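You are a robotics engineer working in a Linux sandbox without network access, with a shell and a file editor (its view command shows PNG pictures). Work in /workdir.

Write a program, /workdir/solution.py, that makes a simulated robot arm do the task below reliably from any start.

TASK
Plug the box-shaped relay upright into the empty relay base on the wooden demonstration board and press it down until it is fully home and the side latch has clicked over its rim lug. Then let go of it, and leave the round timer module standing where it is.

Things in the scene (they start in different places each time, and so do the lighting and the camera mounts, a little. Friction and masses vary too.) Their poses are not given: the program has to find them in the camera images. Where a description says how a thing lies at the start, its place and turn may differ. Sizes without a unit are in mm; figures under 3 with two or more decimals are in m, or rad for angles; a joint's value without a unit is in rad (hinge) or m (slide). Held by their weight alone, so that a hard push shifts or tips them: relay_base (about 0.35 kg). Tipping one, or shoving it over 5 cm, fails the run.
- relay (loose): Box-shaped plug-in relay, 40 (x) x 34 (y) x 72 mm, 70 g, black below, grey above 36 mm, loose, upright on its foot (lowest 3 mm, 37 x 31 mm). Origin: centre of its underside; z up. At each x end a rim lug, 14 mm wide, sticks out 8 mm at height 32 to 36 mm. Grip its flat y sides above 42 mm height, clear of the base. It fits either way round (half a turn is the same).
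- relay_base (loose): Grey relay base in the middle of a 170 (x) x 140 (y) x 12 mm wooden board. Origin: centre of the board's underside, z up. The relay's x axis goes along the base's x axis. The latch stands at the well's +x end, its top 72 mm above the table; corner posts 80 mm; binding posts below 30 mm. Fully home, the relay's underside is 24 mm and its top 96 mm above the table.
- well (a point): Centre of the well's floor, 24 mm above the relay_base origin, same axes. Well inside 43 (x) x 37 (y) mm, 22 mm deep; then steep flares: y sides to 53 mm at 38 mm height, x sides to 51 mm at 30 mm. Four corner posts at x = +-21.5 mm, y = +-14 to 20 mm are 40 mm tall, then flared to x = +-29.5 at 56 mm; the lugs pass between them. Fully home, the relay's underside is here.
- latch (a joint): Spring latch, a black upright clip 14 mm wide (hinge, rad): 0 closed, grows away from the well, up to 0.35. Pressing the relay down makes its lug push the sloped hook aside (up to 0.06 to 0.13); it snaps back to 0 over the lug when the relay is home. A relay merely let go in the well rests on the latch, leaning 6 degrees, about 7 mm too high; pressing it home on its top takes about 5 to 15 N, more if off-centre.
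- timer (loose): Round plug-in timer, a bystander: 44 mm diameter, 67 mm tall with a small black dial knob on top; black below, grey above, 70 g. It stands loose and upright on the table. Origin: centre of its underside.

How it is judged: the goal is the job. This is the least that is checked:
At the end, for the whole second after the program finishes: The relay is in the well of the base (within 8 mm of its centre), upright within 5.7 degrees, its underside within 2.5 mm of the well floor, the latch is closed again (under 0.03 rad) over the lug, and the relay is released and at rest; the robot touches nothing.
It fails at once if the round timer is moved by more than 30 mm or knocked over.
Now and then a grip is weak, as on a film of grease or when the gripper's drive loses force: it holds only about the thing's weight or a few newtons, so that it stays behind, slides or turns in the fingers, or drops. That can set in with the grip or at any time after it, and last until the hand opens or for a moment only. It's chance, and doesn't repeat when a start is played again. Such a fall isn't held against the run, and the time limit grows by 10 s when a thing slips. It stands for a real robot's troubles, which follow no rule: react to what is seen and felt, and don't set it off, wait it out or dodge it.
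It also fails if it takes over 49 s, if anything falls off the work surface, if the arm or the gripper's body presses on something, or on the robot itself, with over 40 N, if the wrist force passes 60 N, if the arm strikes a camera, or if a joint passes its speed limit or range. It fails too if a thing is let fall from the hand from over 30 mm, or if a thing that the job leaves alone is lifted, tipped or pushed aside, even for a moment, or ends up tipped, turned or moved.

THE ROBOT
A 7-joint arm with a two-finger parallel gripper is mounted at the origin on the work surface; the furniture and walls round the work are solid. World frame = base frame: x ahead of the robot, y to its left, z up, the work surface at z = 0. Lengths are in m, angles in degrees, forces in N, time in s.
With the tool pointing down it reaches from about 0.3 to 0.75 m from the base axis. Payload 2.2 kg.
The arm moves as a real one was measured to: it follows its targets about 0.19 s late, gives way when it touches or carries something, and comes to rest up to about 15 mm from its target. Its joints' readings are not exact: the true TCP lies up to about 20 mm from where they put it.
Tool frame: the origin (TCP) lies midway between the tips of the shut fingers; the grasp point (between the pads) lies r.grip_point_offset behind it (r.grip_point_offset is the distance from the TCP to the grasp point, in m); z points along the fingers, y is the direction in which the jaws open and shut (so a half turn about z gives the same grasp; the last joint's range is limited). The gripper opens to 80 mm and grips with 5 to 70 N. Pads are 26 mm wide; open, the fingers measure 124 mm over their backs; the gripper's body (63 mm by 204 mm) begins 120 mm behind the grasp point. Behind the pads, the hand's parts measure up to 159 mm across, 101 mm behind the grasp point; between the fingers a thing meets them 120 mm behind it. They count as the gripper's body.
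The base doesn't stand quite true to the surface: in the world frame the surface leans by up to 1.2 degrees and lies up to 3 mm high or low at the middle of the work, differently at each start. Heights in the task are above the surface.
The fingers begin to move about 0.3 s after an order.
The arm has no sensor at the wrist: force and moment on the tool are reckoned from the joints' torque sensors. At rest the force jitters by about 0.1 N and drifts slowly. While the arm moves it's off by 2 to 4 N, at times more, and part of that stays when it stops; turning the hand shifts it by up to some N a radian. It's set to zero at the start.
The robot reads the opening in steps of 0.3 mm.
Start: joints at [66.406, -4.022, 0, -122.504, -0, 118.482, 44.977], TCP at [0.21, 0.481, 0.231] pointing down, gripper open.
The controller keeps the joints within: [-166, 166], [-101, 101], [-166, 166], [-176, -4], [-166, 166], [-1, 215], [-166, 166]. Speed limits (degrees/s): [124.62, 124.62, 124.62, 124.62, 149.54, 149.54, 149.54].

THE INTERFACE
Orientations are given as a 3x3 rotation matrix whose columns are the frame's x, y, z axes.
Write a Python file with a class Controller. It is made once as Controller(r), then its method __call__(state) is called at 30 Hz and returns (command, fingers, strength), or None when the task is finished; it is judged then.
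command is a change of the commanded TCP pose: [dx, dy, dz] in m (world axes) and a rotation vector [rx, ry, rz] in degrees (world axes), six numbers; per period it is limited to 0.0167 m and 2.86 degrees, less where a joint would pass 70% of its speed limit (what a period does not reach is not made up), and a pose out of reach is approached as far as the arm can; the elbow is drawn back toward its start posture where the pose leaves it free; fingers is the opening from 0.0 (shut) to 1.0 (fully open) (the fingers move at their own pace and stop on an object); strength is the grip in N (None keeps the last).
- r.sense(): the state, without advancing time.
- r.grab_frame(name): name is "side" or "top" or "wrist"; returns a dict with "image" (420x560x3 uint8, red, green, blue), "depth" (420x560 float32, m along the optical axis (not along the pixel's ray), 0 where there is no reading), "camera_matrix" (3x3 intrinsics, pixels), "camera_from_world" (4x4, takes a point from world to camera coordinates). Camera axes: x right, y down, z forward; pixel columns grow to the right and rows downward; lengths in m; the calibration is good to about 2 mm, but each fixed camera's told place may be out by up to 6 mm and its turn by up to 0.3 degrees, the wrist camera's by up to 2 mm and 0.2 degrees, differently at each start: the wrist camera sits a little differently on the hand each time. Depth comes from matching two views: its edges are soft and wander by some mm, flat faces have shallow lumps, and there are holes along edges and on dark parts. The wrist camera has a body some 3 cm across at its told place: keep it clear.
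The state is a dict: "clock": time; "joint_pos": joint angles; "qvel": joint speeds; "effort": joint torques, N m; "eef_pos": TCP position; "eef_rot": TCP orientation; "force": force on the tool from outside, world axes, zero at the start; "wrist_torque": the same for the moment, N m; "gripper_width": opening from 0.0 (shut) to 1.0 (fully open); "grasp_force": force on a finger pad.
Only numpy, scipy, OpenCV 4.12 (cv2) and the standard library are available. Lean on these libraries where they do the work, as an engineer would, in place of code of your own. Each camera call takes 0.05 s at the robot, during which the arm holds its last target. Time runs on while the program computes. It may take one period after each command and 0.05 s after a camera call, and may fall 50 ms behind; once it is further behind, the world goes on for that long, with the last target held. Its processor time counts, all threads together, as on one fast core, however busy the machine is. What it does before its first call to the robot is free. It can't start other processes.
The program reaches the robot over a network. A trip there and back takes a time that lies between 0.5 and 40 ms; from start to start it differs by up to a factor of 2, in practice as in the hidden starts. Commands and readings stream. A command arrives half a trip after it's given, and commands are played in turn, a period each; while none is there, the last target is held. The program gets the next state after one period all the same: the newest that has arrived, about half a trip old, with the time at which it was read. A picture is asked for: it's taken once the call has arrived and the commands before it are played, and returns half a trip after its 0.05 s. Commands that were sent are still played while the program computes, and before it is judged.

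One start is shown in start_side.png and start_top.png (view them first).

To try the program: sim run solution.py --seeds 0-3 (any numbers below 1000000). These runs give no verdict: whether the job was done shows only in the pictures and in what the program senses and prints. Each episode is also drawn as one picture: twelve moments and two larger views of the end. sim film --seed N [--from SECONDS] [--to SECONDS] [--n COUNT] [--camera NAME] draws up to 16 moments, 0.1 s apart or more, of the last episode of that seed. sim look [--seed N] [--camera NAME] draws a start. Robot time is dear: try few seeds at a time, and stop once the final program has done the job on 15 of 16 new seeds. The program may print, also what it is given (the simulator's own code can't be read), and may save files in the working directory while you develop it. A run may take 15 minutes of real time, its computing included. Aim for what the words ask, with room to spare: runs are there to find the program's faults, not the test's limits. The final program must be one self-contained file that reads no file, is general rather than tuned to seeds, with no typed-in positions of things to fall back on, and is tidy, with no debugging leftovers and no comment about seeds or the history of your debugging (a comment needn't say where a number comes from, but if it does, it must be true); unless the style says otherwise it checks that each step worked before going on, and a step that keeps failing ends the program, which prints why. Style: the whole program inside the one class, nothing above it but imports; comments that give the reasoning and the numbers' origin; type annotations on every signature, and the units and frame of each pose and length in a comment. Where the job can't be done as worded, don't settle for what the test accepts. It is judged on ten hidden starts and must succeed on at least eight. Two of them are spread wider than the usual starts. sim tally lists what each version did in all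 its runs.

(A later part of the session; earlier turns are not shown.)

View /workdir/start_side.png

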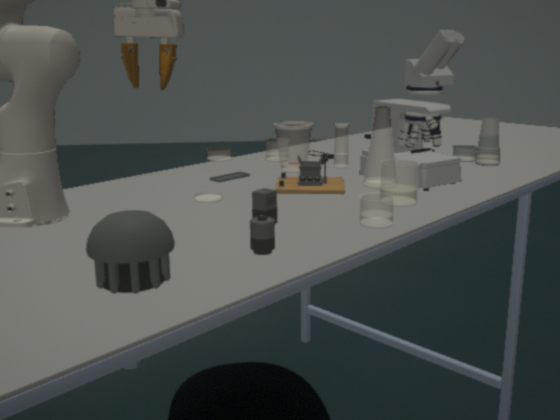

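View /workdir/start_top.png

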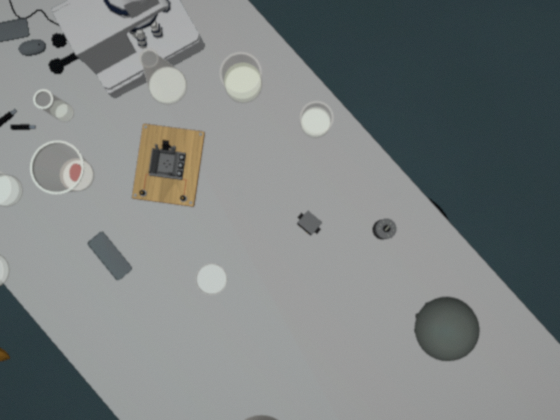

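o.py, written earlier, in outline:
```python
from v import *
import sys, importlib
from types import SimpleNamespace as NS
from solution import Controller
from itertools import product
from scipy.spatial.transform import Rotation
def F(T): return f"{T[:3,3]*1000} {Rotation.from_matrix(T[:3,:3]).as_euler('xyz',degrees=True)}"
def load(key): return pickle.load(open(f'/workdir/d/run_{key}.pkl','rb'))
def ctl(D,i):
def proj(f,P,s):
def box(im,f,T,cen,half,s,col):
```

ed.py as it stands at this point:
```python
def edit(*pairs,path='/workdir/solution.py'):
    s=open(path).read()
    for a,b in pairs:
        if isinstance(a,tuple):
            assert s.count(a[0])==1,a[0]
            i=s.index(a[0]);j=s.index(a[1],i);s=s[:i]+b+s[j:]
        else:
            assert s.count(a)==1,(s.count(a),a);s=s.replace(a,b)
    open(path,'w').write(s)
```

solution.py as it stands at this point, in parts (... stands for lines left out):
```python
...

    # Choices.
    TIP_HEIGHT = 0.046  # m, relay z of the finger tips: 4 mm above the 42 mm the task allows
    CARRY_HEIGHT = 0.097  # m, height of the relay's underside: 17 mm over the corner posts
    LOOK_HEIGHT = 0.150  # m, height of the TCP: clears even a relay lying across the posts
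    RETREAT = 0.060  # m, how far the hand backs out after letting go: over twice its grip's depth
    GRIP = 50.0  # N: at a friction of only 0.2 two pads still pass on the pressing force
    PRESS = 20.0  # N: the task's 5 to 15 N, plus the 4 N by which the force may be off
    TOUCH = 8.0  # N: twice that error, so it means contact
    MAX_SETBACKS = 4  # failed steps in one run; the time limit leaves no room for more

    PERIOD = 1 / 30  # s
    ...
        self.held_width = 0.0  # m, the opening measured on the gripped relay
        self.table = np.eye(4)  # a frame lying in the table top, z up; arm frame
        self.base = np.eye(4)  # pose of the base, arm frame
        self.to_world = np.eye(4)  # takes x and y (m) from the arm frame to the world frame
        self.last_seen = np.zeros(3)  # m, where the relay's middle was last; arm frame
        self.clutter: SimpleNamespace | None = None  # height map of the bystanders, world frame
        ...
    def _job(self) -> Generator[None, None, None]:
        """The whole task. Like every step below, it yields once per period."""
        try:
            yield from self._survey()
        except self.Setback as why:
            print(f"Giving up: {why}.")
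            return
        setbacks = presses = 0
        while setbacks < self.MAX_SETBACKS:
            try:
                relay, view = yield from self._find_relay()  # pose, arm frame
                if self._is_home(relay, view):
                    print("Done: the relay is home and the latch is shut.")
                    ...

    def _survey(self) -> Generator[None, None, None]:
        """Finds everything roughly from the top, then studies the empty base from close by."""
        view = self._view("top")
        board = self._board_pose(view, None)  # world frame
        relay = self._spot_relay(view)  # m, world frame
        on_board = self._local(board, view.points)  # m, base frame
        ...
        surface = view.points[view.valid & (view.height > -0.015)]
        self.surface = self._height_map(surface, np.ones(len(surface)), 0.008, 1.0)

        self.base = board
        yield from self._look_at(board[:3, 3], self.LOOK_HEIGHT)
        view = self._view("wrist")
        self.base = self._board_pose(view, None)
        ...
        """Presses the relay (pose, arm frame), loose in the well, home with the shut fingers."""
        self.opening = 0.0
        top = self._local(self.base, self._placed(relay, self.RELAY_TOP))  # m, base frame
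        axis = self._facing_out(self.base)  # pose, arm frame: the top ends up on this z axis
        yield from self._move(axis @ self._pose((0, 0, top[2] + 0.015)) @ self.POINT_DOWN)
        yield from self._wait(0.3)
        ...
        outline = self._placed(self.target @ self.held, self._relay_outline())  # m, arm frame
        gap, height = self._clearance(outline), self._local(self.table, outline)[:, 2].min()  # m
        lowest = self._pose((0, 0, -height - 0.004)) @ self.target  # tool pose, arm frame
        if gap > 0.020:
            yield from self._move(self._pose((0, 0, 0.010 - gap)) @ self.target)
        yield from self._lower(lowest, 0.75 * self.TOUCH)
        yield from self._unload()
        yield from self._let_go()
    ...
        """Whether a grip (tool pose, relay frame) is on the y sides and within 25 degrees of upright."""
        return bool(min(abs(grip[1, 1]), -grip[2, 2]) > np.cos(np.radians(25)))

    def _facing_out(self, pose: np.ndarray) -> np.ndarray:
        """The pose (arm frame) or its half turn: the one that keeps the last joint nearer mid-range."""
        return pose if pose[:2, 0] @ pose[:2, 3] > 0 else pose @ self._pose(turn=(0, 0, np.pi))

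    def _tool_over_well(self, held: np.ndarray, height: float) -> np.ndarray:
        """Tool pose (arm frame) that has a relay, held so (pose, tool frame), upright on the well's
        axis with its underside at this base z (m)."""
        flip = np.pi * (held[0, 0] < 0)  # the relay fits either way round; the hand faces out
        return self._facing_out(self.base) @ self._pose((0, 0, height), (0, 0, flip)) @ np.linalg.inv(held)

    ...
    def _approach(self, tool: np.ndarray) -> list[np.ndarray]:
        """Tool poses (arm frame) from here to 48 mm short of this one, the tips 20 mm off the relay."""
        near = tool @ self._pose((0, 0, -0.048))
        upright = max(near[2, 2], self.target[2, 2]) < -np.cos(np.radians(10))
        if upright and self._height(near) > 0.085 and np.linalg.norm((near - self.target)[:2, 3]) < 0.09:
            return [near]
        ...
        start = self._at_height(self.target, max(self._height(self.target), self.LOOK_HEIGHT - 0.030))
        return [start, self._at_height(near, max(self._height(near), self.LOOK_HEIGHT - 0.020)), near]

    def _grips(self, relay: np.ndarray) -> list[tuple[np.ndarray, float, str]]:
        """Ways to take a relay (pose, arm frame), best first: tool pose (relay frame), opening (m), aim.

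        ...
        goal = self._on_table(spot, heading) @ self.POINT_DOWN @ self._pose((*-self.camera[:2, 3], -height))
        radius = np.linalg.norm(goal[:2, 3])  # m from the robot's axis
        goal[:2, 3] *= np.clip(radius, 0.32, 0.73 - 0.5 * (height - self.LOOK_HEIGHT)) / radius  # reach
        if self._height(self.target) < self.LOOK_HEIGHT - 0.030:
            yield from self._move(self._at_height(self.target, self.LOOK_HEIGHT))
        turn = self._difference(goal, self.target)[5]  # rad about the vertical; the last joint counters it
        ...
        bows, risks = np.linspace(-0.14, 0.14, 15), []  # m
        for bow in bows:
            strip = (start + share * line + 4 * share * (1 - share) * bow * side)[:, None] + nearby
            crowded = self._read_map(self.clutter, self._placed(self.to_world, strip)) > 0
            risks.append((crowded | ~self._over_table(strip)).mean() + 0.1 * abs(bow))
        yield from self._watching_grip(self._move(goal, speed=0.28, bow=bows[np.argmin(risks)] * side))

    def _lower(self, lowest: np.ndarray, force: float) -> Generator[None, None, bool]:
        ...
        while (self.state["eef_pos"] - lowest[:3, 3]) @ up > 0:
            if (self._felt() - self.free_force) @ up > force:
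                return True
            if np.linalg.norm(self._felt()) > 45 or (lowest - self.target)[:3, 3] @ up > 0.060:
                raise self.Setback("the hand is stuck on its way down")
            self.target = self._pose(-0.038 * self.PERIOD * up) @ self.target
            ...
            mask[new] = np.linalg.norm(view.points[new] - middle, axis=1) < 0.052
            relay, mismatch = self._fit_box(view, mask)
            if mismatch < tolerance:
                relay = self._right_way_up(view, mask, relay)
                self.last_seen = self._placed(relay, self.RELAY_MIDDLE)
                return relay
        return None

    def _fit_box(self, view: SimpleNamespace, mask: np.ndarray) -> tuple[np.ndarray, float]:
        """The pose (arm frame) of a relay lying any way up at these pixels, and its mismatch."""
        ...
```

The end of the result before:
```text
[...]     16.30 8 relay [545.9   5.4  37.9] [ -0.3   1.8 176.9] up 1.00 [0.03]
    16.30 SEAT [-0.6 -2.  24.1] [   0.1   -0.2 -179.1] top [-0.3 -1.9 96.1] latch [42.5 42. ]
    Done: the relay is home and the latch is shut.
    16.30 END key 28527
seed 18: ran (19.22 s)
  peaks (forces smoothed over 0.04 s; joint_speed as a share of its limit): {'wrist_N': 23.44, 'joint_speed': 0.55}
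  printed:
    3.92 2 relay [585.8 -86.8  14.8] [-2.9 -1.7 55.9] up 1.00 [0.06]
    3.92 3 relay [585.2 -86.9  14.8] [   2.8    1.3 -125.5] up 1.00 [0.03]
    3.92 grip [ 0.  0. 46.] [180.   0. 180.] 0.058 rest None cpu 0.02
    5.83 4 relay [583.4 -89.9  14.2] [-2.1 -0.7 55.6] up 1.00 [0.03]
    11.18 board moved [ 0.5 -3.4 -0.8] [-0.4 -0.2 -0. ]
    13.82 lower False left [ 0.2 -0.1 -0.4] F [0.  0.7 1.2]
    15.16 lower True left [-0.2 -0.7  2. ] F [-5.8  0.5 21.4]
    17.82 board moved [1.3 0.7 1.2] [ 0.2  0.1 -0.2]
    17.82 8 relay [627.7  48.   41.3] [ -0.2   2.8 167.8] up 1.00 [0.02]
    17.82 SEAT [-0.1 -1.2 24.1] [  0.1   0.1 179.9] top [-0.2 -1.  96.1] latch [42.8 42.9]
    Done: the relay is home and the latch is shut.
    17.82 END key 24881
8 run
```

```bash
cd /workdir; python3 - <<'E'
from o import *
from scipy import ndimage as ndi
c,f,v=ctl(load(46306),4);g=c.clutter.grid
L,n=ndi.label(g>.03)
for k,w in enumerate(ndi.find_objects(L),1):
    m=L==k
    if m.sum()>30: print('x',np.array([w[0].start,w[0].stop])*4-1000,'y',np.array([w[1].start,w[1].stop])*4-1000,'h',round(g[m].max()*1000))
c.relief.grid[:]=0
for x in (.72,.69,.66,.6,.54,.48):
    print(x,''.join('.' if c._hand_fits(c.table@c._pose((x,y,.07))@c.POINT_DOWN,.054) else '#' for y in np.arange(.36,-.13,-.03)))
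E
```

```text
x [168 328] y [-476 -316] h 122
x [188 256] y [436 548] h 264
x [476 540] y [-312 -248] h 72
x [512 612] y [516 580] h 57
x [536 676] y [340 512] h 129
x [656 756] y [-176  -88] h 50
x [708 796] y [404 500] h 122
x [740 876] y [-28  88] h 89
x [ 740 1004] y [108 468] h 328
x [ 968 1004] y [376 432] h 42
0.72 .................
0.69 #................
0.66 ##...............
0.6 ###..............
0.54 .................
0.48 .................
```

```bash
cd /workdir; python3 - <<'E'
from ed import edit
edit(
("CARRY_HEIGHT = 0.097  # m, height of the relay's underside: 17 mm over the corner posts","CARRY_HEIGHT = 0.106  # m, height of its underside: the 80 mm posts, and the 26 mm it can slide"),
("LOOK_HEIGHT = 0.150  # m, height of the TCP: clears even a relay lying across the posts","LOOK_HEIGHT = 0.160  # m, height of the TCP: 30 mm over the tallest clutter seen near the work"),
(('        upright = max(near[2, 2]','    def _grips'),'''        change = self._difference(near, self.target)
        upright = max(near[2, 2], self.target[2, 2]) < -np.cos(np.radians(10))
        if upright and min(self._height(near), self._height(self.target)) > self._height(tool) + 0.040:
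            if all(self._hand_fits(self._nudged(self.target, share * change), self.FULL_OPENING)
                   for share in np.linspace(0, 1, 10)):
                return [near]
        # Otherwise travel, turn and lean well above everything.
        return [*(self._at_height(pose, max(self._height(pose), self.LOOK_HEIGHT))
                  for pose in (self.target, near)), near]

'''),
('self._height(self.target) < self.LOOK_HEIGHT - 0.030','self._height(self.target) < self.LOOK_HEIGHT - 0.035'),
('''            crowded = self._read_map(self.clutter, self._placed(self.to_world, strip)) > 0
            risks.append((crowded | ~self._over_table(strip)).mean() + 0.1 * abs(bow))
''','''            below = self._read_map(self.clutter, self._placed(self.to_world, strip))  # heights, m
            # A dropped relay should land on bare table; what it could strike on the way is worse still.
            risks.append(((below > 0) | ~self._over_table(strip)).mean()
                         + 10 * (below > self.CARRY_HEIGHT - 0.020).mean() + 0.1 * abs(bow))
'''),
('''        if gap > 0.020:
            yield from self._move(self._pose((0, 0, 0.010 - gap)) @ self.target)
''','''        slack = self.RELAY_TOP[2] - self.TIP_HEIGHT  # m that it may have slid down unseen: go slowly there
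        if gap > slack:
            yield from self._move(self._pose((0, 0, slack - gap)) @ self.target)
'''),
('@ up > 0.060:','@ up > 0.080:'),
('''                relay = self._right_way_up(view, mask, relay)
''','''                relay = self._right_way_up(view, mask, relay)
                # Standing on the table it is square to it, whatever the lumps on its small top suggest.
                if relay[:3, 2] @ self.table[:3, 2] > np.cos(np.radians(4)) and self._height(relay) < 0.003:
                    relay = self._on_table(self._placed(relay, self.RELAY_TOP), relay[:3, 0])
'''),
(('    def _facing_out','    def _tool_over_well'),'''    def _well_axis(self) -> np.ndarray:
        """The base's pose (arm frame) or its half turn, whichever has the x axis that the hand is to have."""
        return self.base @ self._pose(turn=(0, 0, np.pi * (self.base[:3, 0] @ self.outward < 0)))

'''),
('''        self.to_world = np.eye(4)''','''        self.outward = np.zeros(3)  # the hand's x axis at the base; unit vector, arm axes
        self.to_world = np.eye(4)'''),
('''        self.base = board
''','''        # With its x axis pointing away from the robot, the hand's last joint is near mid-range.
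        self.base, self.outward = board, board[:3, 0] * np.sign(board[:2, 0] @ board[:2, 3])
'''),
(('        try:\n            yield from self._survey()','                relay, view = yield'),'''        surveyed, setbacks, presses = False, 0, 0
        while setbacks < self.MAX_SETBACKS:
            try:
                if not surveyed:
                    yield from self._survey()
                    surveyed = True
'''),
('''        view = self._view("top")
''','''        if self.clutter is not None:  # on a second try, first get out of the top camera's way again
            yield from self._move(self._joint_frames(self.start_joints)[-1] @ self.mount)
            yield from self._wait(0.3)
        view = self._view("top")
'''),
('MAX_SETBACKS = 4','MAX_SETBACKS = 5'),
)
s=open('solution.py').read().replace('self._facing_out(self.base)','self._well_axis()');open('solution.py','w').write(s)
E
awk 'length>110{print FILENAME": "FNR": "length}' solution.py; wc -l solution.py; sed -n 1,420p solution.py
```

```bash
cd /workdir; sed -n 420,760p solution.py
```

```text
solution.py: 195: 112
solution.py: 251: 113
solution.py: 294: 114
solution.py: 459: 112
solution.py: 470: 115
solution.py: 489: 115
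solution.py: 668: 111
1046 solution.py
from collections import deque
from collections.abc import Generator
from itertools import permutations, product
from types import SimpleNamespace
from typing import Any

import cv2
import numpy as np
from scipy import ndimage
from scipy.optimize import least_squares
from scipy.spatial.transform import Rotation


class Controller:
    """Plugs the relay into its base: look where the relay is, do the step that calls for, repeat.

    Units: lengths in m, forces in N, times in s, angles in rad unless a comment says degrees.
    A pose is a 4x4 matrix that takes a thing's own coordinates to the frame named with it.
    Frames: "relay", "base" and "tool" as the task defines them; "world" as the top camera
    tells it; "arm", the world as the joint readings tell it. The last two differ by up to
    20 mm. The wrist camera shares the joints' error, so all fine work is measured with it
    and done in the arm frame. A "height" is taken above the table plane seen in a picture.
    """

    class Setback(Exception):
        """A step did not work; the message says why."""

    # Sizes from the task text (m).
    RELAY_HALF = np.array([0.020, 0.017, 0.036])  # half sizes, relay frame
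    RELAY_MIDDLE = np.array([0.0, 0.0, 0.036])  # relay frame
    RELAY_TOP = np.array([0.0, 0.0, 0.072])  # relay frame
    # The relay as (centre, half sizes) of two boxes, relay frame: its body, and a bar for both lugs.
    RELAY_BOXES = ((RELAY_MIDDLE, RELAY_HALF),
                   (np.array([0.0, 0.0, 0.034]), np.array([0.028, 0.007, 0.002])))
    BOARD_HALF = np.array([0.085, 0.070])  # half sizes, base x and y
    BOARD_TOP = 0.012  # base z
    WELL_FLOOR = 0.024  # base z
    FULL_OPENING = 0.080  # between the pads

    # Choices.
    TIP_HEIGHT = 0.046  # m, relay z of the finger tips: 4 mm above the 42 mm the task allows
    CARRY_HEIGHT = 0.106  # m, height of its underside: the 80 mm posts, and the 26 mm it can slide
    LOOK_HEIGHT = 0.160  # m, height of the TCP: 30 mm over the tallest clutter seen near the work
    RETREAT = 0.060  # m, how far the hand backs out after letting go: over twice its grip's depth
    GRIP = 50.0  # N: at a friction of only 0.2 two pads still pass on the pressing force
    PRESS = 20.0  # N: the task's 5 to 15 N, plus the 4 N by which the force may be off
    TOUCH = 8.0  # N: twice that error, so it means contact
    MAX_SETBACKS = 5  # failed steps in one run; the time limit leaves no room for more

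    PERIOD = 1 / 30  # s
    POINT_DOWN = np.diag([1.0, -1.0, -1.0, 1.0])  # tool pose in an upright frame, x along its x

    # The joint ranges are a Franka Panda's, and its published link table (modified DH: a in m,
    # d in m, alpha in degrees) reproduces the reported TCP pose.
    LINKS = ((0, 0.333, 0), (0, 0, -90), (0, 0.316, 90), (0.0825, 0, 90),
             (-0.0825, 0.384, -90), (0, 0, 90), (0.088, 0, 90))
    # Ranges for planning: 6 degrees inside the task's, and the elbow well short of the -27 degrees
    # at which the arm is stretched straight and stops following.
    JOINT_LOW = np.radians([-160, -95, -160, -170, -160, 5, -160])
    JOINT_HIGH = np.radians([160, 95, 160, -52, 160, 209, 160])
    JOINT_SPEED = np.radians([124.62] * 4 + [149.54] * 3)  # rad/s
    # Measured: a joint sticks until its command leads by about this much (rad). Joints 1 and 3
    # are left out, since the pull on the elbow keeps them creeping.
    STICTION = np.array([0, 0.015, 0, 0.012, 0.012, 0.022, 0.017])

    def __init__(self, r: Any) -> None:
        self.robot = r
        self.state = r.sense()
        self.target = self._tool()  # where the tool should be now, arm frame
        self.commanded = self._tool()  # the sum of all commands sent, arm frame
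        self.recent = deque([self.target] * 11, maxlen=11)  # the targets of the last 11 periods
        self.trim = np.zeros(6)  # the integrated tracking error (m, rad; arm axes)
        self.lead = np.zeros(7)  # rad by which each joint is led to overcome its friction
        self.throttled = False  # True while the commands are over a period behind the target
        self.yielding = False  # True while the tool may be held back along the vertical
        self.readings = deque([self.state] * 5, maxlen=5)  # the last five states
        self.free_force = np.zeros(3)  # N, arm axes: the reading before that contact
        self.opening = self.FULL_OPENING  # m, ordered
        self.held: np.ndarray | None = None  # pose of the gripped relay, tool frame
        self.held_width = 0.0  # m, the opening measured on the gripped relay
        self.table = np.eye(4)  # a frame lying in the table top, z up; arm frame
        self.base = np.eye(4)  # pose of the base, arm frame
        self.outward = np.zeros(3)  # the hand's x axis at the base; unit vector, arm axes
        self.to_world = np.eye(4)  # takes x and y (m) from the arm frame to the world frame
        self.last_seen = np.zeros(3)  # m, where the relay's middle was last; arm frame
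        self.clutter: SimpleNamespace | None = None  # height map of the bystanders, world frame
        self.surface: SimpleNamespace | None = None  # map, 1 over the table and 0 off it; world frame
        self.relief: SimpleNamespace | None = None  # height map of the empty base, base frame
        self.latch_shut: float | None = None  # m, base x of the shut latch's back
        self.top_grey: float | None = None  # brightness of the relay's top in the wrist camera
        self.start_joints = np.radians(self.state["joint_pos"])
        # Tool pose in the last joint's frame.
        self.mount = np.linalg.inv(self._joint_frames(self.start_joints)[-1]) @ self.target
        # Pose of the wrist camera, tool frame; taken now, while the arm is at rest.
        self.camera = np.linalg.inv(r.grab_frame("wrist")["camera_from_world"] @ self.target)
        self.steps = self._job()

    def __call__(self, state: dict[str, Any]) -> tuple[np.ndarray, float, float] | None:
        """Advances the job by one period and steers the tool toward its target."""
        periods = round((state["clock"] - self.state["clock"]) / self.PERIOD)
        self.recent.extend([self.target] * max(1, periods))
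        self.state = state
        self.readings.append(state)
        try:
            next(self.steps)
        except StopIteration:
            return None
        step = self._servo()
        return np.r_[step[:3], np.degrees(step[3:])], self.opening / self.FULL_OPENING, self.GRIP

    # ------------------------------------------------------------------ the job

    def _job(self) -> Generator[None, None, None]:
        """The whole task. Like every step below, it yields once per period."""
        surveyed, setbacks, presses = False, 0, 0
        while setbacks < self.MAX_SETBACKS:
            try:
                if not surveyed:
                    yield from self._survey()
                    surveyed = True
                relay, view = yield from self._find_relay()  # pose, arm frame
                if self._is_home(relay, view):
                    print("Done: the relay is home and the latch is shut.")
                    return
                if not self._is_in_well(relay):
                    yield from self._transfer(relay)
                elif presses < 3:
                    presses += 1
                    yield from self._press_on_top(relay)
                else:
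                    print("Giving up: three presses did not bring the relay home under the latch.")
                    return
            except self.Setback as why:
                setbacks += 1
                print(f"Setback at {self.state['clock']:.1f} s: {why}.")
                yield from self._free_hand()
        print(f"Giving up after these {setbacks} setbacks.")

    def _survey(self) -> Generator[None, None, None]:
        """Finds everything roughly from the top, then studies the empty base from close by."""
        if self.clutter is not None:  # on a second try, first get out of the top camera's way again
            yield from self._move(self._joint_frames(self.start_joints)[-1] @ self.mount)
            yield from self._wait(0.3)
        view = self._view("top")
        board = self._board_pose(view, None)  # world frame
        relay = self._spot_relay(view)  # m, world frame
        on_board = self._local(board, view.points)  # m, base frame
        # The margins cover the soft depth edges round the board and round the lugs (28 mm out).
        others = (view.valid & (np.abs(on_board[..., :2]) > self.BOARD_HALF + 0.006).any(-1)
                  & (np.linalg.norm(view.points[..., :2] - relay[:2], axis=-1) > 0.036))
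        # This camera's depth scatters by about 3 mm, so lower than 15 mm counts as table.
        others &= view.height > 0.015
        self.clutter = self._height_map(view.points[others], view.height[others], 0.004, 1.0)
        surface = view.points[view.valid & (view.height > -0.015)]
        self.surface = self._height_map(surface, np.ones(len(surface)), 0.008, 1.0)

        # With its x axis pointing away from the robot, the hand's last joint is near mid-range.
        self.base, self.outward = board, board[:3, 0] * np.sign(board[:2, 0] @ board[:2, 3])
        yield from self._look_at(board[:3, 3], self.LOOK_HEIGHT)
        view = self._view("wrist")
        self.base = self._board_pose(view, None)
        points = self._local(self.base, view.points[view.smooth & view.ahead])  # m, base frame
        points = points[(np.abs(points[:, :2]) < self.BOARD_HALF).all(1)]
        # On the base's middle line only the latch rises over the 54 mm of the flares: it marks +x.
        latch = points[(np.abs(points[:, 1]) < 0.006) & (points[:, 2] > 0.060)]
        if len(latch) < 10:
            raise self.Setback("the base shows no latch")
        if np.median(latch[:, 0]) < 0:
            self.base = self.base @ self._pose(turn=(0, 0, np.pi))
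            points[:, :2] *= -1
        self.relief = self._height_map(points, points[:, 2], 0.002, 0.1)
        self.latch_shut = self._latch_back(view)

        # Board and relay are seen by both cameras. The first gives the shift between their frames,
        # the second the turn and stretch about it (written as a complex factor).
        self.to_world = self._pose(board[:3, 3] - self.base[:3, 3])
        self.last_seen = self._local(self.to_world, relay)
        yield from self._look_at(self.last_seen, self.LOOK_HEIGHT)
        yield from self._find_relay()
        factor = complex(*(relay - board[:3, 3])[:2]) / complex(*(self.last_seen - self.base[:3, 3])[:2])
        self.to_world[:2, :2] = ((factor.real, -factor.imag), (factor.imag, factor.real))
        self.to_world[:2, 3] = board[:2, 3] - self.to_world[:2, :2] @ self.base[:2, 3]

    def _find_relay(self) -> Generator[None, None, tuple[np.ndarray, SimpleNamespace]]:
        """The relay's pose (arm frame), and the view that gave it."""
        # Often it is in plain sight already. On the base it is always judged from straight above,
        # where the shut latch was measured from.
        if not self._is_over_base(self.last_seen):
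            view = self._view("wrist")
            relay = self._sight_relay(view, 0.15)
            if relay is not None and not self._is_over_base(self.last_seen):
                return relay, view
        # Close by first. Then from higher up, where a view spans about 0.3 by 0.7 m:
        # (shift along arm x, shift along arm y, TCP height), in m.
        for *shift, height in ((0, 0, self.LOOK_HEIGHT), (0, 0, 0.26), (-0.13, 0.1, 0.26), (0.05, -0.15, 0.26)):
            spot = self.last_seen + (*shift, 0)  # m, arm frame
            for _ in range(2):
                yield from self._look_at(spot, height)
                view = self._view("wrist")
                if self._is_over_base(spot):
                    self.base = self._board_pose(view, self.base)
                relay = self._sight_relay(view, 0.3)
                if relay is None:
                    break
                if not self._is_over_base(self.last_seen) or (self._is_over_base(spot) and height < 0.2):
                    return relay, view
                spot, height = self.last_seen, self.LOOK_HEIGHT
        raise self.Setback("the relay is nowhere to be seen")

    def _is_over_base(self, spot: np.ndarray) -> bool:
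        """Whether a spot (m, arm frame) is within 50 mm of the well's axis."""
        return bool(np.linalg.norm(self._local(self.base, spot)[:2]) < 0.050)

    def _is_in_well(self, relay: np.ndarray) -> bool:
        """Whether the relay (pose, arm frame) needs nothing more than a press."""
        seat = np.linalg.inv(self.base) @ relay  # pose, base frame
        # Its foot is between the straight walls (22 mm deep) and its lugs point along the base's x.
        return bool(np.linalg.norm(seat[:2, 3]) < 0.008 and seat[2, 3] < self.WELL_FLOOR + 0.020
                    and min(seat[2, 2], abs(seat[0, 0])) > np.cos(np.radians(14)))

    def _is_home(self, relay: np.ndarray, view: SimpleNamespace) -> bool:
        """Whether the relay (pose, arm frame) stands on the well's floor with the latch shut."""
        if not self._is_in_well(relay):
            return False
        seat = np.linalg.inv(self.base) @ relay  # pose, base frame
        gap = self._placed(seat, self.RELAY_TOP)[2] - self.RELAY_TOP[2] - self.WELL_FLOOR  # m
        back = self._latch_back(view)  # m, base x
        # A lug under way holds the latch 0.06 rad open or more: about 3 mm at its top.
        shut = back is None or self.latch_shut is None or back - self.latch_shut < 0.002
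        return bool(gap < 0.0012 and seat[2, 2] > np.cos(np.radians(3)) and shut)

    def _transfer(self, relay: np.ndarray) -> Generator[None, None, None]:
        """Takes the relay (pose, arm frame) to the well or, if it has fallen over, to a better rest."""
        grip, opening, rest = self._plan_transfer(relay)
        yield from self._pick(relay, grip, opening)
        yield from self._insert() if rest is None else self._put_on_table(rest)

    def _pick(self, relay: np.ndarray, grip: np.ndarray, opening: float) -> Generator[None, None, None]:
        """Grips and lifts. relay: pose, arm frame; grip: tool pose, relay frame; opening in m."""
        self.opening = opening
        for waypoint in self._approach(relay @ grip):
            yield from self._move(waypoint)
        yield from self._settle(0.004)
        # The joints' error changes as the hand turns, so measure again in the final attitude.
        on_table = np.linalg.inv(self.table) @ relay  # pose, table frame
        again = self._sight_relay(self._view("wrist"), 0.3)
        relay = self.table @ on_table
        if again is not None:
            # The box looks the same after a half turn about any axis: keep the first look's naming.
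            signs = np.sign((again[:3, :3] * relay[:3, :3]).sum(0))
            again = again @ self._pose(self.RELAY_MIDDLE) @ np.diag([*signs, 1]) @ self._pose(-self.RELAY_MIDDLE)
            if np.abs(again - relay)[:3, :3].max() > 0.3 or np.linalg.norm((again - relay)[:3, 3]) > 0.025:
                raise self.Setback("two looks at the relay disagree")
            relay = again
        offset = self._local(relay @ grip, self.target[:3, 3])  # m, in the frame of the gripping tool
        if np.linalg.norm(offset[:2]) > 0.004:  # line up before the fingers pass the relay
            yield from self._move(relay @ grip @ self._pose((0, 0, -0.036)))
        yield from self._move(relay @ grip, speed=0.08, touch=self.TOUCH)
        yield from self._settle(0.002)

        self.opening = 0.0
        width = 2 * np.abs(grip[:3, 1]) @ self.RELAY_HALF  # m, expected between the pads
        for _ in range(30):  # 1 s: the fingers start 0.3 s late and were measured to shut at 0.1 m/s
            if self._felt("grasp_force") > 0.8 * self.GRIP:
                break
            yield
        # At this grip the opening was seen to read 2.5 mm under the relay's size.
        if abs(self._width() - (width - 0.002)) > 0.0035:
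            raise self.Setback(f"the fingers shut to {1000 * self._width():.0f} mm, "
                               f"not to the relay's {1000 * width:.0f} mm")
        # The pads have squared the relay up, which leaves it the planned turn in the hand.
        self.held, self.held_width = np.linalg.inv(grip), self._width()
        self._measure_hold(self._view("wrist"))
        # Check the grip while a fall would still be harmless.
        yield from self._move(self._pose((0, 0, 0.018)) @ self.target)
        yield from self._wait(0.2)
        if self._measure_hold(self._view("wrist")) > 0.004:
            raise self.Setback("the relay slid in the fingers as they lifted it")

    def _insert(self) -> Generator[None, None, None]:
        """Carries the held relay to the well, presses it in and lets go."""
        yield from self._carry(self._tool_over_well(self.held, self.CARRY_HEIGHT))
        for _ in range(3):
            yield from self._settle(0.004)
            # Board and relay come from one picture, so the camera's own offset drops out.
            view = self._view("wrist")
            self.base = self._board_pose(view, self.base)
            self._measure_hold(view)
            if not self._suits_well(np.linalg.inv(self.held)):
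                raise self.Setback("the relay turned in the fingers")
            yield from self._move(self._tool_over_well(self.held, 0.086))  # 6 mm over the posts
            yield from self._settle(0.0012)
            # Gently until the lug nears the latch, which it meets 7 to 16 mm from home.
            if not (yield from self._lower(self._tool_over_well(self.held, self.WELL_FLOOR + 0.018), self.TOUCH)):
                break
            yield from self._unload()
            yield from self._move(self._tool_over_well(self.held, self.CARRY_HEIGHT))
        else:
            raise self.Setback("the relay keeps catching on the mouth of the well")
        # Should the pads slide, they stop 3 mm past home, with their tips still above the flares.
        yield from self._lower(self._tool_over_well(self.held, self.WELL_FLOOR - 0.003), self.PRESS)
        yield from self._unload()
        yield from self._let_go()

    def _press_on_top(self, relay: np.ndarray) -> Generator[None, None, None]:
        """Presses the relay (pose, arm frame), loose in the well, home with the shut fingers."""
        self.opening = 0.0
        top = self._local(self.base, self._placed(relay, self.RELAY_TOP))  # m, base frame
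        axis = self._well_axis()  # pose, arm frame: the top ends up on this z axis
        yield from self._move(axis @ self._pose((0, 0, top[2] + 0.015)) @ self.POINT_DOWN)
        yield from self._wait(0.3)
        yield from self._settle(0.0015)
        lowest = self.WELL_FLOOR + self.RELAY_TOP[2] - 0.005  # m, base z of the TCP
        touched = yield from self._lower(axis @ self._pose((0, 0, lowest)), self.PRESS + 5)
        yield from self._unload()
        yield from self._move(self._at_height(self.target, self.LOOK_HEIGHT))
        if not touched:
            raise self.Setback("the fingers met nothing where the relay's top should be")

    def _put_on_table(self, rest: np.ndarray) -> Generator[None, None, None]:
        """Brings the held relay to rest at this pose (table frame), to be gripped afresh."""
        yield from self._carry(self._tool_over_rest(rest, self.held, self.CARRY_HEIGHT))
        yield from self._move(self._tool_over_rest(rest, self.held, 0.030))
        self._measure_hold(self._view("wrist"))
        tool = self._tool_over_rest(rest, self.held, 0.010)  # pose, arm frame
        if np.linalg.norm(self._difference(tool, self.target)[3:]) > np.radians(15):
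            raise self.Setback("the relay turned in the fingers")
        yield from self._move(tool)
        yield from self._settle(0.004)
        yield from self._set_down()

    def _set_down(self) -> Generator[None, None, None]:
        """Lowers the held relay until it rests on whatever is below it, and lets go."""
        outline = self._placed(self.target @ self.held, self._relay_outline())  # m, arm frame
        gap, height = self._clearance(outline), self._local(self.table, outline)[:, 2].min()  # m
        lowest = self._pose((0, 0, -height - 0.004)) @ self.target  # tool pose, arm frame
        slack = self.RELAY_TOP[2] - self.TIP_HEIGHT  # m that it may have slid down unseen: go slowly there
        if gap > slack:
            yield from self._move(self._pose((0, 0, slack - gap)) @ self.target)
        yield from self._lower(lowest, 0.75 * self.TOUCH)
        yield from self._unload()
        yield from self._let_go()

    def _let_go(self) -> Generator[None, None, None]:
        """Opens 10 mm a side and backs out along the fingers."""
        self.held = None
        self.opening = min(max(self._width(), 2 * self.RELAY_HALF[1]) + 0.020, self.FULL_OPENING)
        for _ in range(45):  # 1.5 s: the fingers' whole travel takes 1.1 s
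            if self._width() > self.opening - 0.004:
                break
            yield
        if self._height(self.target) < self.LOOK_HEIGHT - 0.015:
            yield from self._move(self.target @ self._pose((0, 0, -self.RETREAT)), touch=np.inf)
        yield from self._wait(0.25)  # the arm's lag

    def _free_hand(self) -> Generator[None, None, None]:
        """After a setback: puts down what is still held and gets clear."""
        try:
            if self.yielding:
                yield from self._unload()
            yield from self._let_go() if self.held is None else self._set_down()
        except self.Setback as why:
            print(f"While putting it down, {why}.")
            self.held = None
            yield from self._unload()
            yield from self._let_go()

    # ------------------------------------------------------------------ planning

    def _suits_well(self, grip: np.ndarray) -> bool:
        """Whether a grip (tool pose, relay frame) is on the y sides and within 25 degrees of upright."""
        return bool(min(abs(grip[1, 1]), -grip[2, 2]) > np.cos(np.radians(25)))

    def _well_axis(self) -> np.ndarray:
        """The base's pose (arm frame) or its half turn, whichever has the x axis that the hand is to have."""
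        return self.base @ self._pose(turn=(0, 0, np.pi * (self.base[:3, 0] @ self.outward < 0)))

    def _tool_over_well(self, held: np.ndarray, height: float) -> np.ndarray:
        """Tool pose (arm frame) that has a relay, held so (pose, tool frame), upright on the well's
        axis with its underside at this base z (m)."""
        flip = np.pi * (held[0, 0] < 0)  # the relay fits either way round; the hand faces out
        return self._well_axis() @ self._pose((0, 0, height), (0, 0, flip)) @ np.linalg.inv(held)

    def _tool_over_rest(self, rest: np.ndarray, held: np.ndarray, gap: float) -> np.ndarray:
        """Tool pose (arm frame) that has a relay, held so (pose, tool frame), this far (m) above
        its resting pose (table frame)."""
        return self.table @ self._pose((0, 0, gap)) @ rest @ np.linalg.inv(held)

    def _approach(self, tool: np.ndarray) -> list[np.ndarray]:
        """Tool poses (arm frame) from here to 48 mm short of this one, the tips 20 mm off the relay."""
        near = tool @ self._pose((0, 0, -0.048))
        change = self._difference(near, self.target)
        upright = max(near[2, 2], self.target[2, 2]) < -np.cos(np.radians(10))
        if upright and min(self._height(near), self._height(self.target)) > self._height(tool) + 0.040:
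            if all(self._hand_fits(self._nudged(self.target, share * change), self.FULL_OPENING)
                   for share in np.linspace(0, 1, 10)):
                return [near]
        # Otherwise travel, turn and lean well above everything.
        return [*(self._at_height(pose, max(self._height(pose), self.LOOK_HEIGHT))
                  for pose in (self.target, near)), near]

    def _grips(self, relay: np.ndarray) -> list[tuple[np.ndarray, float, str]]:
        """Ways to take a relay (pose, arm frame), best first: tool pose (relay frame), opening (m), aim.

        Best is a grip fit for the "well". A lying relay is gripped with the hand leaning toward its
        top, so that the quarter turn that makes it "stand" leaves the hand leaning the other way.
        Where the hand cannot lean so, the aim is to "lay" it where it can.
        """
        options = []
        for quarter, lean in product(range(4), range(-135, 136, 15)):  # turns about relay z; degrees
            attitude = (self._pose(turn=(0, 0, quarter * np.pi / 2))
                        @ self._pose(turn=(0, np.radians(lean), 0)) @ self.POINT_DOWN)  # relay frame
            tilt = np.degrees(np.arccos(np.clip(-(relay @ attitude)[2, 2], -1, 1)))
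            if tilt > 62:
                continue
            turn = np.degrees(np.linalg.norm(self._difference(relay @ attitude, self.target)[3:]))
            width = 2 * np.abs(attitude[:3, 1]) @ self.RELAY_HALF  # m
            # A leaning pad's corner reaches lower, so the tips move up by as much as 8 mm.
            upper = self.TIP_HEIGHT + 0.008 * abs(np.sin(np.radians(lean)))  # m, relay z
            # (aim, relay z of the tips in m, cost): the cost counts degrees of leaning, and 100
```

```text
            # (aim, relay z of the tips in m, cost): the cost counts degrees of leaning, and 100
            # for each further pick.
            aims = []
            if self._suits_well(attitude):
                aims.append(("well", upper, tilt + 2 * abs(lean)))
            elif abs(lean) <= 75:
                aims.append(("stand", upper, 100 + max(tilt, abs(lean))))
            if abs(lean) >= 45:
                aims += [("lay", tips, 200 + tilt) for tips in (upper, self.RELAY_TOP[2] - upper)]
            # In tight places the hand may open less and reach less deep (m).
            for (aim, tips, cost), spare, short in product(aims, (0.024, 0.010), (0, 0.006)):
                grip = self._pose((0, 0, tips)) @ attitude @ self._pose((0, 0, -short))
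                cost += 0.1 * turn + 12 * (spare < 0.02) + 20 * (short > 0)
                options.append((cost, len(options), grip, width + spare, aim))
        return [option[2:] for option in sorted(options)]

    def _plan_transfer(self, relay: np.ndarray) -> tuple[np.ndarray, float, np.ndarray | None]:
        """For a relay pose (arm frame), the best grip that the arm can carry through: tool pose
        (relay frame), opening (m), and the relay's next rest (pose, table frame; None for the well)."""
        dead_ends = set()
        for grip, opening, aim in self._grips(relay):
            tool, held = relay @ grip, np.linalg.inv(grip)  # poses: arm frame, tool frame
            kind = (aim, grip[:3, :3].tobytes())  # a few mm do not change what the arm can reach
            if kind in dead_ends or not self._hand_fits(tool, opening):
                continue
            dead_ends.add(kind)
            lifted = self._at_height(tool, max(self._height(tool) + 0.018, self.LOOK_HEIGHT))
            joints = self._follow(np.radians(self.state["joint_pos"]),
                                  [self.target, *self._approach(tool), tool, lifted])
            if joints is None:
                continue
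            if aim != "well":
                rest = self._plan_rest(held, lifted, joints, aim)
                if rest is not None:
                    return grip, opening, rest
            elif self._follow(joints, [lifted, self._tool_over_well(held, self.CARRY_HEIGHT)]) is not None:
                return grip, opening, None
        raise self.Setback("the hand cannot get at the relay without touching something")

    def _plan_rest(self, held: np.ndarray, tool: np.ndarray, joints: np.ndarray, aim: str) -> np.ndarray | None:
        """A pose (table frame) at which to "stand" or "lay" the relay, or None if there is none.

        held: relay pose, tool frame; tool (pose, arm frame) and joints (rad): where the arm sets out.
        """
        posture = np.eye(4)  # the resting relay's pose in an upright frame on the table
        if aim == "lay":  # its top along x, and the side that faces the hand up
            up = -np.r_[held[2, :2], 0] / np.linalg.norm(held[2, :2])  # relay axes
            posture[:3, :3] = ((0, 0, 1), np.cross(up, (0, 0, 1)), up)
            posture[:3, 3] = (-self.RELAY_MIDDLE[2], 0, (self._relay_outline() @ up).max())
        here = self._local(self.table, self._placed(tool @ held, self.RELAY_MIDDLE)) * (1, 1, 0)  # m
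        shifts = sorted(product(np.linspace(-0.20, 0.20, 9), np.linspace(-0.20, 0.20, 9), [0]), key=np.linalg.norm)
        # The nearest free spots (m, table frame) in the middle of the reach, where the hand can lean.
        spots = [here + shift for shift in shifts if 0.40 < np.linalg.norm(here + shift) < 0.62
                 and self._is_free(self._placed(self.table, here + shift))][:12:2]
        at_well = self._well_axis() @ self._pose((0, 0, self.LOOK_HEIGHT)) @ self.POINT_DOWN
        options = []
        for spot, yaw in product(spots, np.radians(range(0, 360, 30))):
            place = self._pose(spot, (0, 0, yaw))  # pose, table frame
            above = self._tool_over_rest(place @ posture, held, self.CARRY_HEIGHT)
            # Roughly the time to get there, and from there to the well.
            legs = np.array([self._difference(above, end) for end in (tool, at_well)])
            seconds = (np.linalg.norm(legs[:, :3], axis=1) / 0.3 + np.linalg.norm(legs[:, 3:], axis=1)).sum()
            options.append((seconds, len(options), place))
        for _, _, place in sorted(options)[:48]:  # the robot's clock runs while this computes
            above, down = (self._tool_over_rest(place @ posture, held, gap) for gap in (self.CARRY_HEIGHT, 0))
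            after = down @ self._pose((0, 0, -self.RETREAT))
            route = [tool, above, down, self._at_height(after, self.LOOK_HEIGHT)]
            if aim == "lay":  # there must be room for the leaning grip that is to follow
                route.append(self.table @ place @ self._pose((0.05, 0, 0.06), (0, np.pi / 4, 0))
                             @ self._pose(turn=(0, 0, np.pi * (down[:3, 0] @ place[:3, 0] < 0))) @ self.POINT_DOWN)
                if not self._hand_fits(route[-1] @ self._pose((0, 0, 0.05)), 0.064):
                    continue
            if self._hand_fits(down, 0.064) and self._follow(joints, route) is not None:
                return place @ posture
        return None

    def _hand_fits(self, tool: np.ndarray, opening: float) -> bool:
        """Whether the hand, opened this far (m), can slide in to this pose (arm frame) untouched."""
        # Points on the hand (m, tool frame). In the wrist camera's depth the fingers are about
        # 4 mm thick at the tips and gain half their length; the other sizes are the task's.
        fingers = [(x, side * (opening / 2 + back * min(0.004 - 0.5 * z, 0.040)), z)
                   for x, side, back, z in product((-0.013, 0, 0.013), (-1, 1), (0, 1),
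                                                   np.linspace(0, -0.12, 9))]
        body = product((-0.045, 0, 0.045), np.linspace(-0.115, 0.115, 11), (-0.13, -0.17, -0.21))
        camera = self.camera[:3, 3] + np.array(list(product((-0.025, 0.025), repeat=3)))
        hand = np.vstack([fingers, list(body), camera])
        swept = np.vstack([hand - (0, 0, back) for back in (0, 0.025, 0.050)])
        return self._clearance(self._placed(tool, swept)) > 0.003

    def _follow(self, joints: np.ndarray, route: list[np.ndarray]) -> np.ndarray | None:
        """Joints (rad) after passing these tool poses (arm frame); None if the arm cannot do it."""
        for start, goal in zip(route, route[1:]):
            change = self._difference(goal, start)
            count = 2 + int(np.linalg.norm(change[:3]) / 0.04 + np.linalg.norm(change[3:]) / 0.2)
            for share in np.r_[np.arange(1, count + 1) / count, 1, 1]:
                frames = self._joint_frames(joints)
                tool = frames[-1] @ self.mount
                error = self._difference(self._nudged(start, share * change), tool)
                jacobian = self._jacobian(frames)
                pull = 0.15 * (self.start_joints - joints)  # the controller's pull on the elbow
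                joints = joints + pull + np.linalg.lstsq(jacobian, error - jacobian @ pull, rcond=0.02)[0]
                if np.minimum(joints - self.JOINT_LOW, self.JOINT_HIGH - joints).min() < np.radians(6):
                    return None
            # The wrist, taken as two 0.16 m cubes, must clear the clutter and the robot's own column.
            wrist = frames[5:, :3, 3]  # m, arm frame
            cubes = wrist[:, None] + np.array(list(product((-0.08, -0.04, 0, 0.04, 0.08), repeat=3)))
            if (np.linalg.norm(error[:3]) > 0.005 or self._clearance(cubes) < 0
                    or np.linalg.norm(wrist[:, :2], axis=1).min() < 0.22):
                return None
        return joints

    def _joint_frames(self, joints: np.ndarray) -> np.ndarray:
        """Poses (arm frame) of the seven joints at these angles (rad); each turns about its z."""
        frames = [np.eye(4)]
        for (a, d, alpha), angle in zip(self.LINKS, joints):
            c, s, ca, sa = np.cos(angle), np.sin(angle), float(alpha == 0), alpha / 90
            frames.append(frames[-1] @ np.array([[c, -s, 0, a], [s * ca, c * ca, -sa, -sa * d],
                                                 [s * sa, c * sa, ca, ca * d], [0, 0, 0, 1]]))
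        return np.array(frames[1:])

    def _jacobian(self, frames: np.ndarray) -> np.ndarray:
        """Tool motion (m, rad; arm axes) per rad of each joint, from the joints' poses (arm frame)."""
        axes, tip = frames[:, :3, 2], self._placed(frames[-1], self.mount[:3, 3])
        return np.c_[np.cross(axes, tip - frames[:, :3, 3]), axes].T

    @staticmethod
    def _height_map(points: np.ndarray, heights: np.ndarray, cell: float, reach: float) -> SimpleNamespace:
        """Greatest heights over x and y within +-reach of the points' frame, widened by two cells (m)."""
        inside = (np.abs(points[:, :2]) < reach).all(1)
        grid = np.zeros((round(2 * reach / cell) + 1,) * 2)
        index = np.rint((points[inside, :2] + reach) / cell).astype(int)
        np.maximum.at(grid, tuple(index.T), heights[inside])
        disc = cv2.getStructuringElement(cv2.MORPH_ELLIPSE, (5, 5))
        return SimpleNamespace(grid=cv2.dilate(grid, disc), cell=cell, reach=reach)

    def _obstacle_height(self, points: np.ndarray) -> np.ndarray:
        """Height (m) of the base or bystander below each point (m, arm frame); 0 over bare table."""
        return np.maximum(self._read_map(self.clutter, self._placed(self.to_world, points)),
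                          self._read_map(self.relief, self._local(self.base, points)))

    @staticmethod
    def _read_map(chart: SimpleNamespace, points: np.ndarray) -> np.ndarray:
        """A height map's values (m) at points (m, the map's frame)."""
        index = np.moveaxis((points[..., :2] + chart.reach) / chart.cell, -1, 0)
        return ndimage.map_coordinates(chart.grid, index, order=0)

    def _over_table(self, points: np.ndarray) -> np.ndarray:
        """Whether the top camera saw the work surface below each point (m, arm frame)."""
        return self._read_map(self.surface, self._placed(self.to_world, points)) > 0

    def _is_free(self, spot: np.ndarray) -> bool:
        """Whether there is bare table for 50 mm round a spot (m, arm frame): room for open fingers."""
        steps = np.linspace(-0.05, 0.05, 7)  # m
        patch = spot + np.array(list(product(steps, steps, [0])))
        return bool(self._obstacle_height(patch).max() == 0 and self._over_table(patch).all())

    def _clearance(self, points: np.ndarray) -> float:
        """The least vertical gap (m) between points (m, arm frame) and what is below them."""
        return float((self._local(self.table, points)[..., 2] - self._obstacle_height(points)).min())

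    def _relay_outline(self) -> np.ndarray:
        """The corners, edge middles and face middles of the relay's body and lugs (m, relay frame)."""
        steps = np.array(list(product((-1, 0, 1), repeat=3)))
        return np.vstack([centre + half * steps for centre, half in self.RELAY_BOXES])

    # ------------------------------------------------------------------ motion

    def _servo(self) -> np.ndarray:
        """This period's command (m, rad; arm axes). Left alone, the arm stops several mm off target."""
        # With the network the readings trail the targets by about 0.23 s: compare with the targets
        # of 4 to 10 periods ago. At speed, an error in that delay would swamp the rest.
        tool = self._tool()
        error = np.mean([self._difference(self.recent[i], tool) for i in (1, 4, 7)], axis=0)
        travel = self._difference(self.recent[-1], self.recent[0])
        pace = max(np.linalg.norm(travel[:3]) / 0.025, np.linalg.norm(travel[3:]) / 0.05)
        error *= np.clip(2 - pace, 0, 1)
        if self.yielding:
            error[:3] -= self.table[:3, 2] * (error[:3] @ self.table[:3, 2])
        # Of the gains tried in free air, 0.6 proportional and 2/s integral, with half the stiction
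        # fed forward along each joint's motion, tracked best (about 1 mm); higher ones hunt.
        limit = np.repeat((0.030, 0.20), 3)  # m, rad: against wind-up
        self.trim = np.clip(self.trim + 2.0 * self.PERIOD * error, -limit, limit)
        jacobian = self._jacobian(self._joint_frames(np.radians(self.state["joint_pos"])))
        inverse = np.linalg.pinv(jacobian, rcond=0.01)
        self.lead = np.clip(self.lead + 2 * inverse @ self._difference(self.target, self.recent[-1]),
                            -self.STICTION / 2, self.STICTION / 2)
        wanted = self._nudged(self.target, self.trim + 0.6 * error + jacobian @ self.lead)
        step = self._difference(wanted, self.commanded)
        # What the interface cuts off is lost: stay under its 0.0167 m, 0.05 rad and 70 % joint speed.
        excess = max(1.0, np.linalg.norm(step[:3]) / 0.016, np.linalg.norm(step[3:]) / 0.048,
                     np.abs(inverse @ step / (0.55 * self.JOINT_SPEED * self.PERIOD)).max())
        step, self.throttled = step / excess, excess > 2
        self.commanded = self._nudged(self.commanded, step)
        return step

    def _tick(self) -> Generator[None, None, None]:
        """Lets one period pass and notices a lost relay."""
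        yield
        if self.held is None:
            return
        if self._width() < self.held_width - 0.008:
            self.held = None
            raise self.Setback("the relay slipped out of the fingers")
        if self._width() > self.held_width - 0.002:
            self.last_seen = self._placed(self._tool() @ self.held, self.RELAY_MIDDLE)

    def _watching_grip(self, motion: Generator[None, None, None]) -> Generator[None, None, None]:
        """Runs a motion, but breaks off if the grip goes slack where the relay can be stood down."""
        for _ in motion:
            if self._felt("grasp_force") < 0.3 * self.GRIP:
                relay = self.target @ self.held  # pose, arm frame
                if relay[2, 2] > np.cos(np.radians(10)) and self._is_free(relay[:3, 3]):
                    raise self.Setback("the grip went slack")
            yield

    def _wait(self, seconds: float) -> Generator[None, None, None]:
        """Holds the target."""
        for _ in range(round(seconds / self.PERIOD)):
            yield from self._tick()

    def _settle(self, tolerance: float) -> Generator[None, None, None]:
        """Waits until the TCP has kept within this distance (m) of its target for three periods."""
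        calm = 0
        for period in range(60):
            yield from self._tick()
            error = np.linalg.norm(self._difference(self.target, self._tool())[:3])  # m
            calm = calm + 1 if error < tolerance else 0
            # After 0.8 s, what is left of a few mm is stiction, which the next motion shakes off.
            if calm == 3 or (period >= 24 and error < tolerance + 0.003):
                return
        if np.linalg.norm(self._felt()) < 15:  # nothing holds it, so commands were cut off: start afresh
            self.target = self.commanded = self._tool()
            self.recent.extend([self.target] * len(self.recent))
            self.trim = np.zeros(6)
        raise self.Setback(f"the arm stays {1000 * error:.0f} mm from its target")

    def _move(self, goal: np.ndarray, speed: float = 0.35, touch: float = 25.0,
              bow: np.ndarray | None = None) -> Generator[None, None, None]:
        """Eases the target to a tool pose (arm frame), at most at this speed (m/s).

        Stops if the force changes by more than touch (N). bow: the path's offset midway (m, arm axes).
        """
        start, force = self.target, self._felt()
        change = self._difference(goal, start)
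        bulge = np.zeros(6) if bow is None else np.r_[bow, 0, 0, 0]
        length = np.hypot(np.linalg.norm(change[:3]), 2 * np.linalg.norm(bulge))  # m
        # The cubic ease peaks at 1.5 length/T in speed and 6 length/T^2 in acceleration. 1.35 rad/s
        # is 90 % of the interface's limit; 1.2 m/s^2 adds only an eighth to the relay's weight.
        seconds = max(1.5 * length / speed, np.sqrt(6 * length / 1.2), 1.5 * np.linalg.norm(change[3:]) / 1.35)
        count = int(seconds / self.PERIOD) + 1
        for phase in np.arange(1, count + 1) / count:
            share = phase * phase * (3 - 2 * phase)
            self.target = self._nudged(start, share * change + 4 * share * (1 - share) * bulge)
            yield from self._tick()
            while self.throttled:  # stay on the path while a joint is at its speed cap
                yield from self._tick()
            if np.linalg.norm(self._felt() - force) > touch:
                self.yielding = True
                raise self.Setback("the hand ran into something")

    def _look_at(self, spot: np.ndarray, height: float) -> Generator[None, None, None]:
        """Brings the wrist camera straight above a spot (m, arm frame), the TCP at this height (m)."""
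        self.opening = self.FULL_OPENING
        # The jaws' axis stays near level however the hand leans, so it tells the present heading.
        heading = np.cross((0, 0, 1), self.target[:3, 1])
        if self._is_over_base(spot):
            heading = self._well_axis()[:3, 0]
        goal = self._on_table(spot, heading) @ self.POINT_DOWN @ self._pose((*-self.camera[:2, 3], -height))
        radius = np.linalg.norm(goal[:2, 3])  # m from the robot's axis
        goal[:2, 3] *= np.clip(radius, 0.32, 0.73 - 0.5 * (height - self.LOOK_HEIGHT)) / radius  # reach
        if self._height(self.target) < self.LOOK_HEIGHT - 0.035:
            yield from self._move(self._at_height(self.target, self.LOOK_HEIGHT))
        turn = self._difference(goal, self.target)[5]  # rad about the vertical; the last joint counters it
        if abs(np.radians(self.state["joint_pos"][6]) - turn) > self.JOINT_HIGH[6]:  # go the long way round
            yield from self._move(self._nudged(self.target, np.r_[np.zeros(5), -2 * np.sign(turn)]))
        yield from self._move(goal)
        yield from self._settle(0.006)

    def _carry(self, goal: np.ndarray) -> Generator[None, None, None]:
        """Lifts the held relay and takes it to a tool pose (arm frame), round bystanders, not over them."""
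        lowest = self._local(self.table, self._placed(self.target @ self.held, self._relay_outline()))
        lifted = self._pose((0, 0, max(self.CARRY_HEIGHT - lowest[:, 2].min(), 0))) @ self.target
        yield from self._watching_grip(self._move(lifted))
        start, line = self.target[:3, 3], (goal - self.target)[:3, 3]  # m, arm frame
        side = np.cross(line, (0, 0, 1)) / max(np.linalg.norm(line), 0.2)  # short trips bow less
        share = np.linspace(0, 1, 15)[:, None]
        nearby = np.array(list(product(np.linspace(-0.07, 0.07, 9), np.linspace(-0.07, 0.07, 9), [0])))
        bows, risks = np.linspace(-0.14, 0.14, 15), []  # m
        for bow in bows:
            strip = (start + share * line + 4 * share * (1 - share) * bow * side)[:, None] + nearby
            below = self._read_map(self.clutter, self._placed(self.to_world, strip))  # heights, m
            # A dropped relay should land on bare table; what it could strike on the way is worse still.
            risks.append(((below > 0) | ~self._over_table(strip)).mean()
                         + 10 * (below > self.CARRY_HEIGHT - 0.020).mean() + 0.1 * abs(bow))
        yield from self._watching_grip(self._move(goal, speed=0.28, bow=bows[np.argmin(risks)] * side))

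    def _lower(self, lowest: np.ndarray, force: float) -> Generator[None, None, bool]:
        """Sinks square to the table. True on meeting this force (N), False on reaching the
        level of the pose lowest (arm frame). _unload ends it."""
        up = self.table[:3, 2]
        if not self.yielding:
            self.yielding, self.free_force = True, self._felt()
        # The arm was measured to give about 1.5 mm per N, so 38 mm/s builds up 25 N/s.
        while (self.state["eef_pos"] - lowest[:3, 3]) @ up > 0:
            if (self._felt() - self.free_force) @ up > force:
                return True
            if np.linalg.norm(self._felt()) > 45 or (lowest - self.target)[:3, 3] @ up > 0.080:
                raise self.Setback("the hand is stuck on its way down")
            self.target = self._pose(-0.038 * self.PERIOD * up) @ self.target
            yield from self._tick()
        return False

    def _unload(self) -> Generator[None, None, None]:
        """Takes the target back up to the tool, which would otherwise spring down on letting go."""
        up = self.table[:3, 2]
        lead = max(0.0, (self.state["eef_pos"] - self.target[:3, 3]) @ up)  # m
        for _ in range(5):
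            self.target = self._pose(lead / 5 * up) @ self.target
            yield from self._tick()
        yield from self._wait(0.2)  # the arm's lag
        self.yielding = False

    def _tool(self) -> np.ndarray:
        """The measured tool pose, arm frame."""
        tool = np.eye(4)
        tool[:3, :3], tool[:3, 3] = self.state["eef_rot"], self.state["eef_pos"]
        return tool

    def _felt(self, name: str = "force") -> np.ndarray:
        """A force reading (N) as the median of the last five, which drops the spike of a knock."""
        return np.median([state[name] for state in self.readings], axis=0)

    def _width(self) -> float:
        """The measured opening (m)."""
        return self.state["gripper_width"] * self.FULL_OPENING

    # ------------------------------------------------------------------ vision

    def _view(self, camera: str) -> SimpleNamespace:
        """Takes a picture and refits the table. Per pixel: points (m), rays (m per m of depth) and
        heights (m), in the world frame for the top camera and the arm frame for the wrist's."""
```

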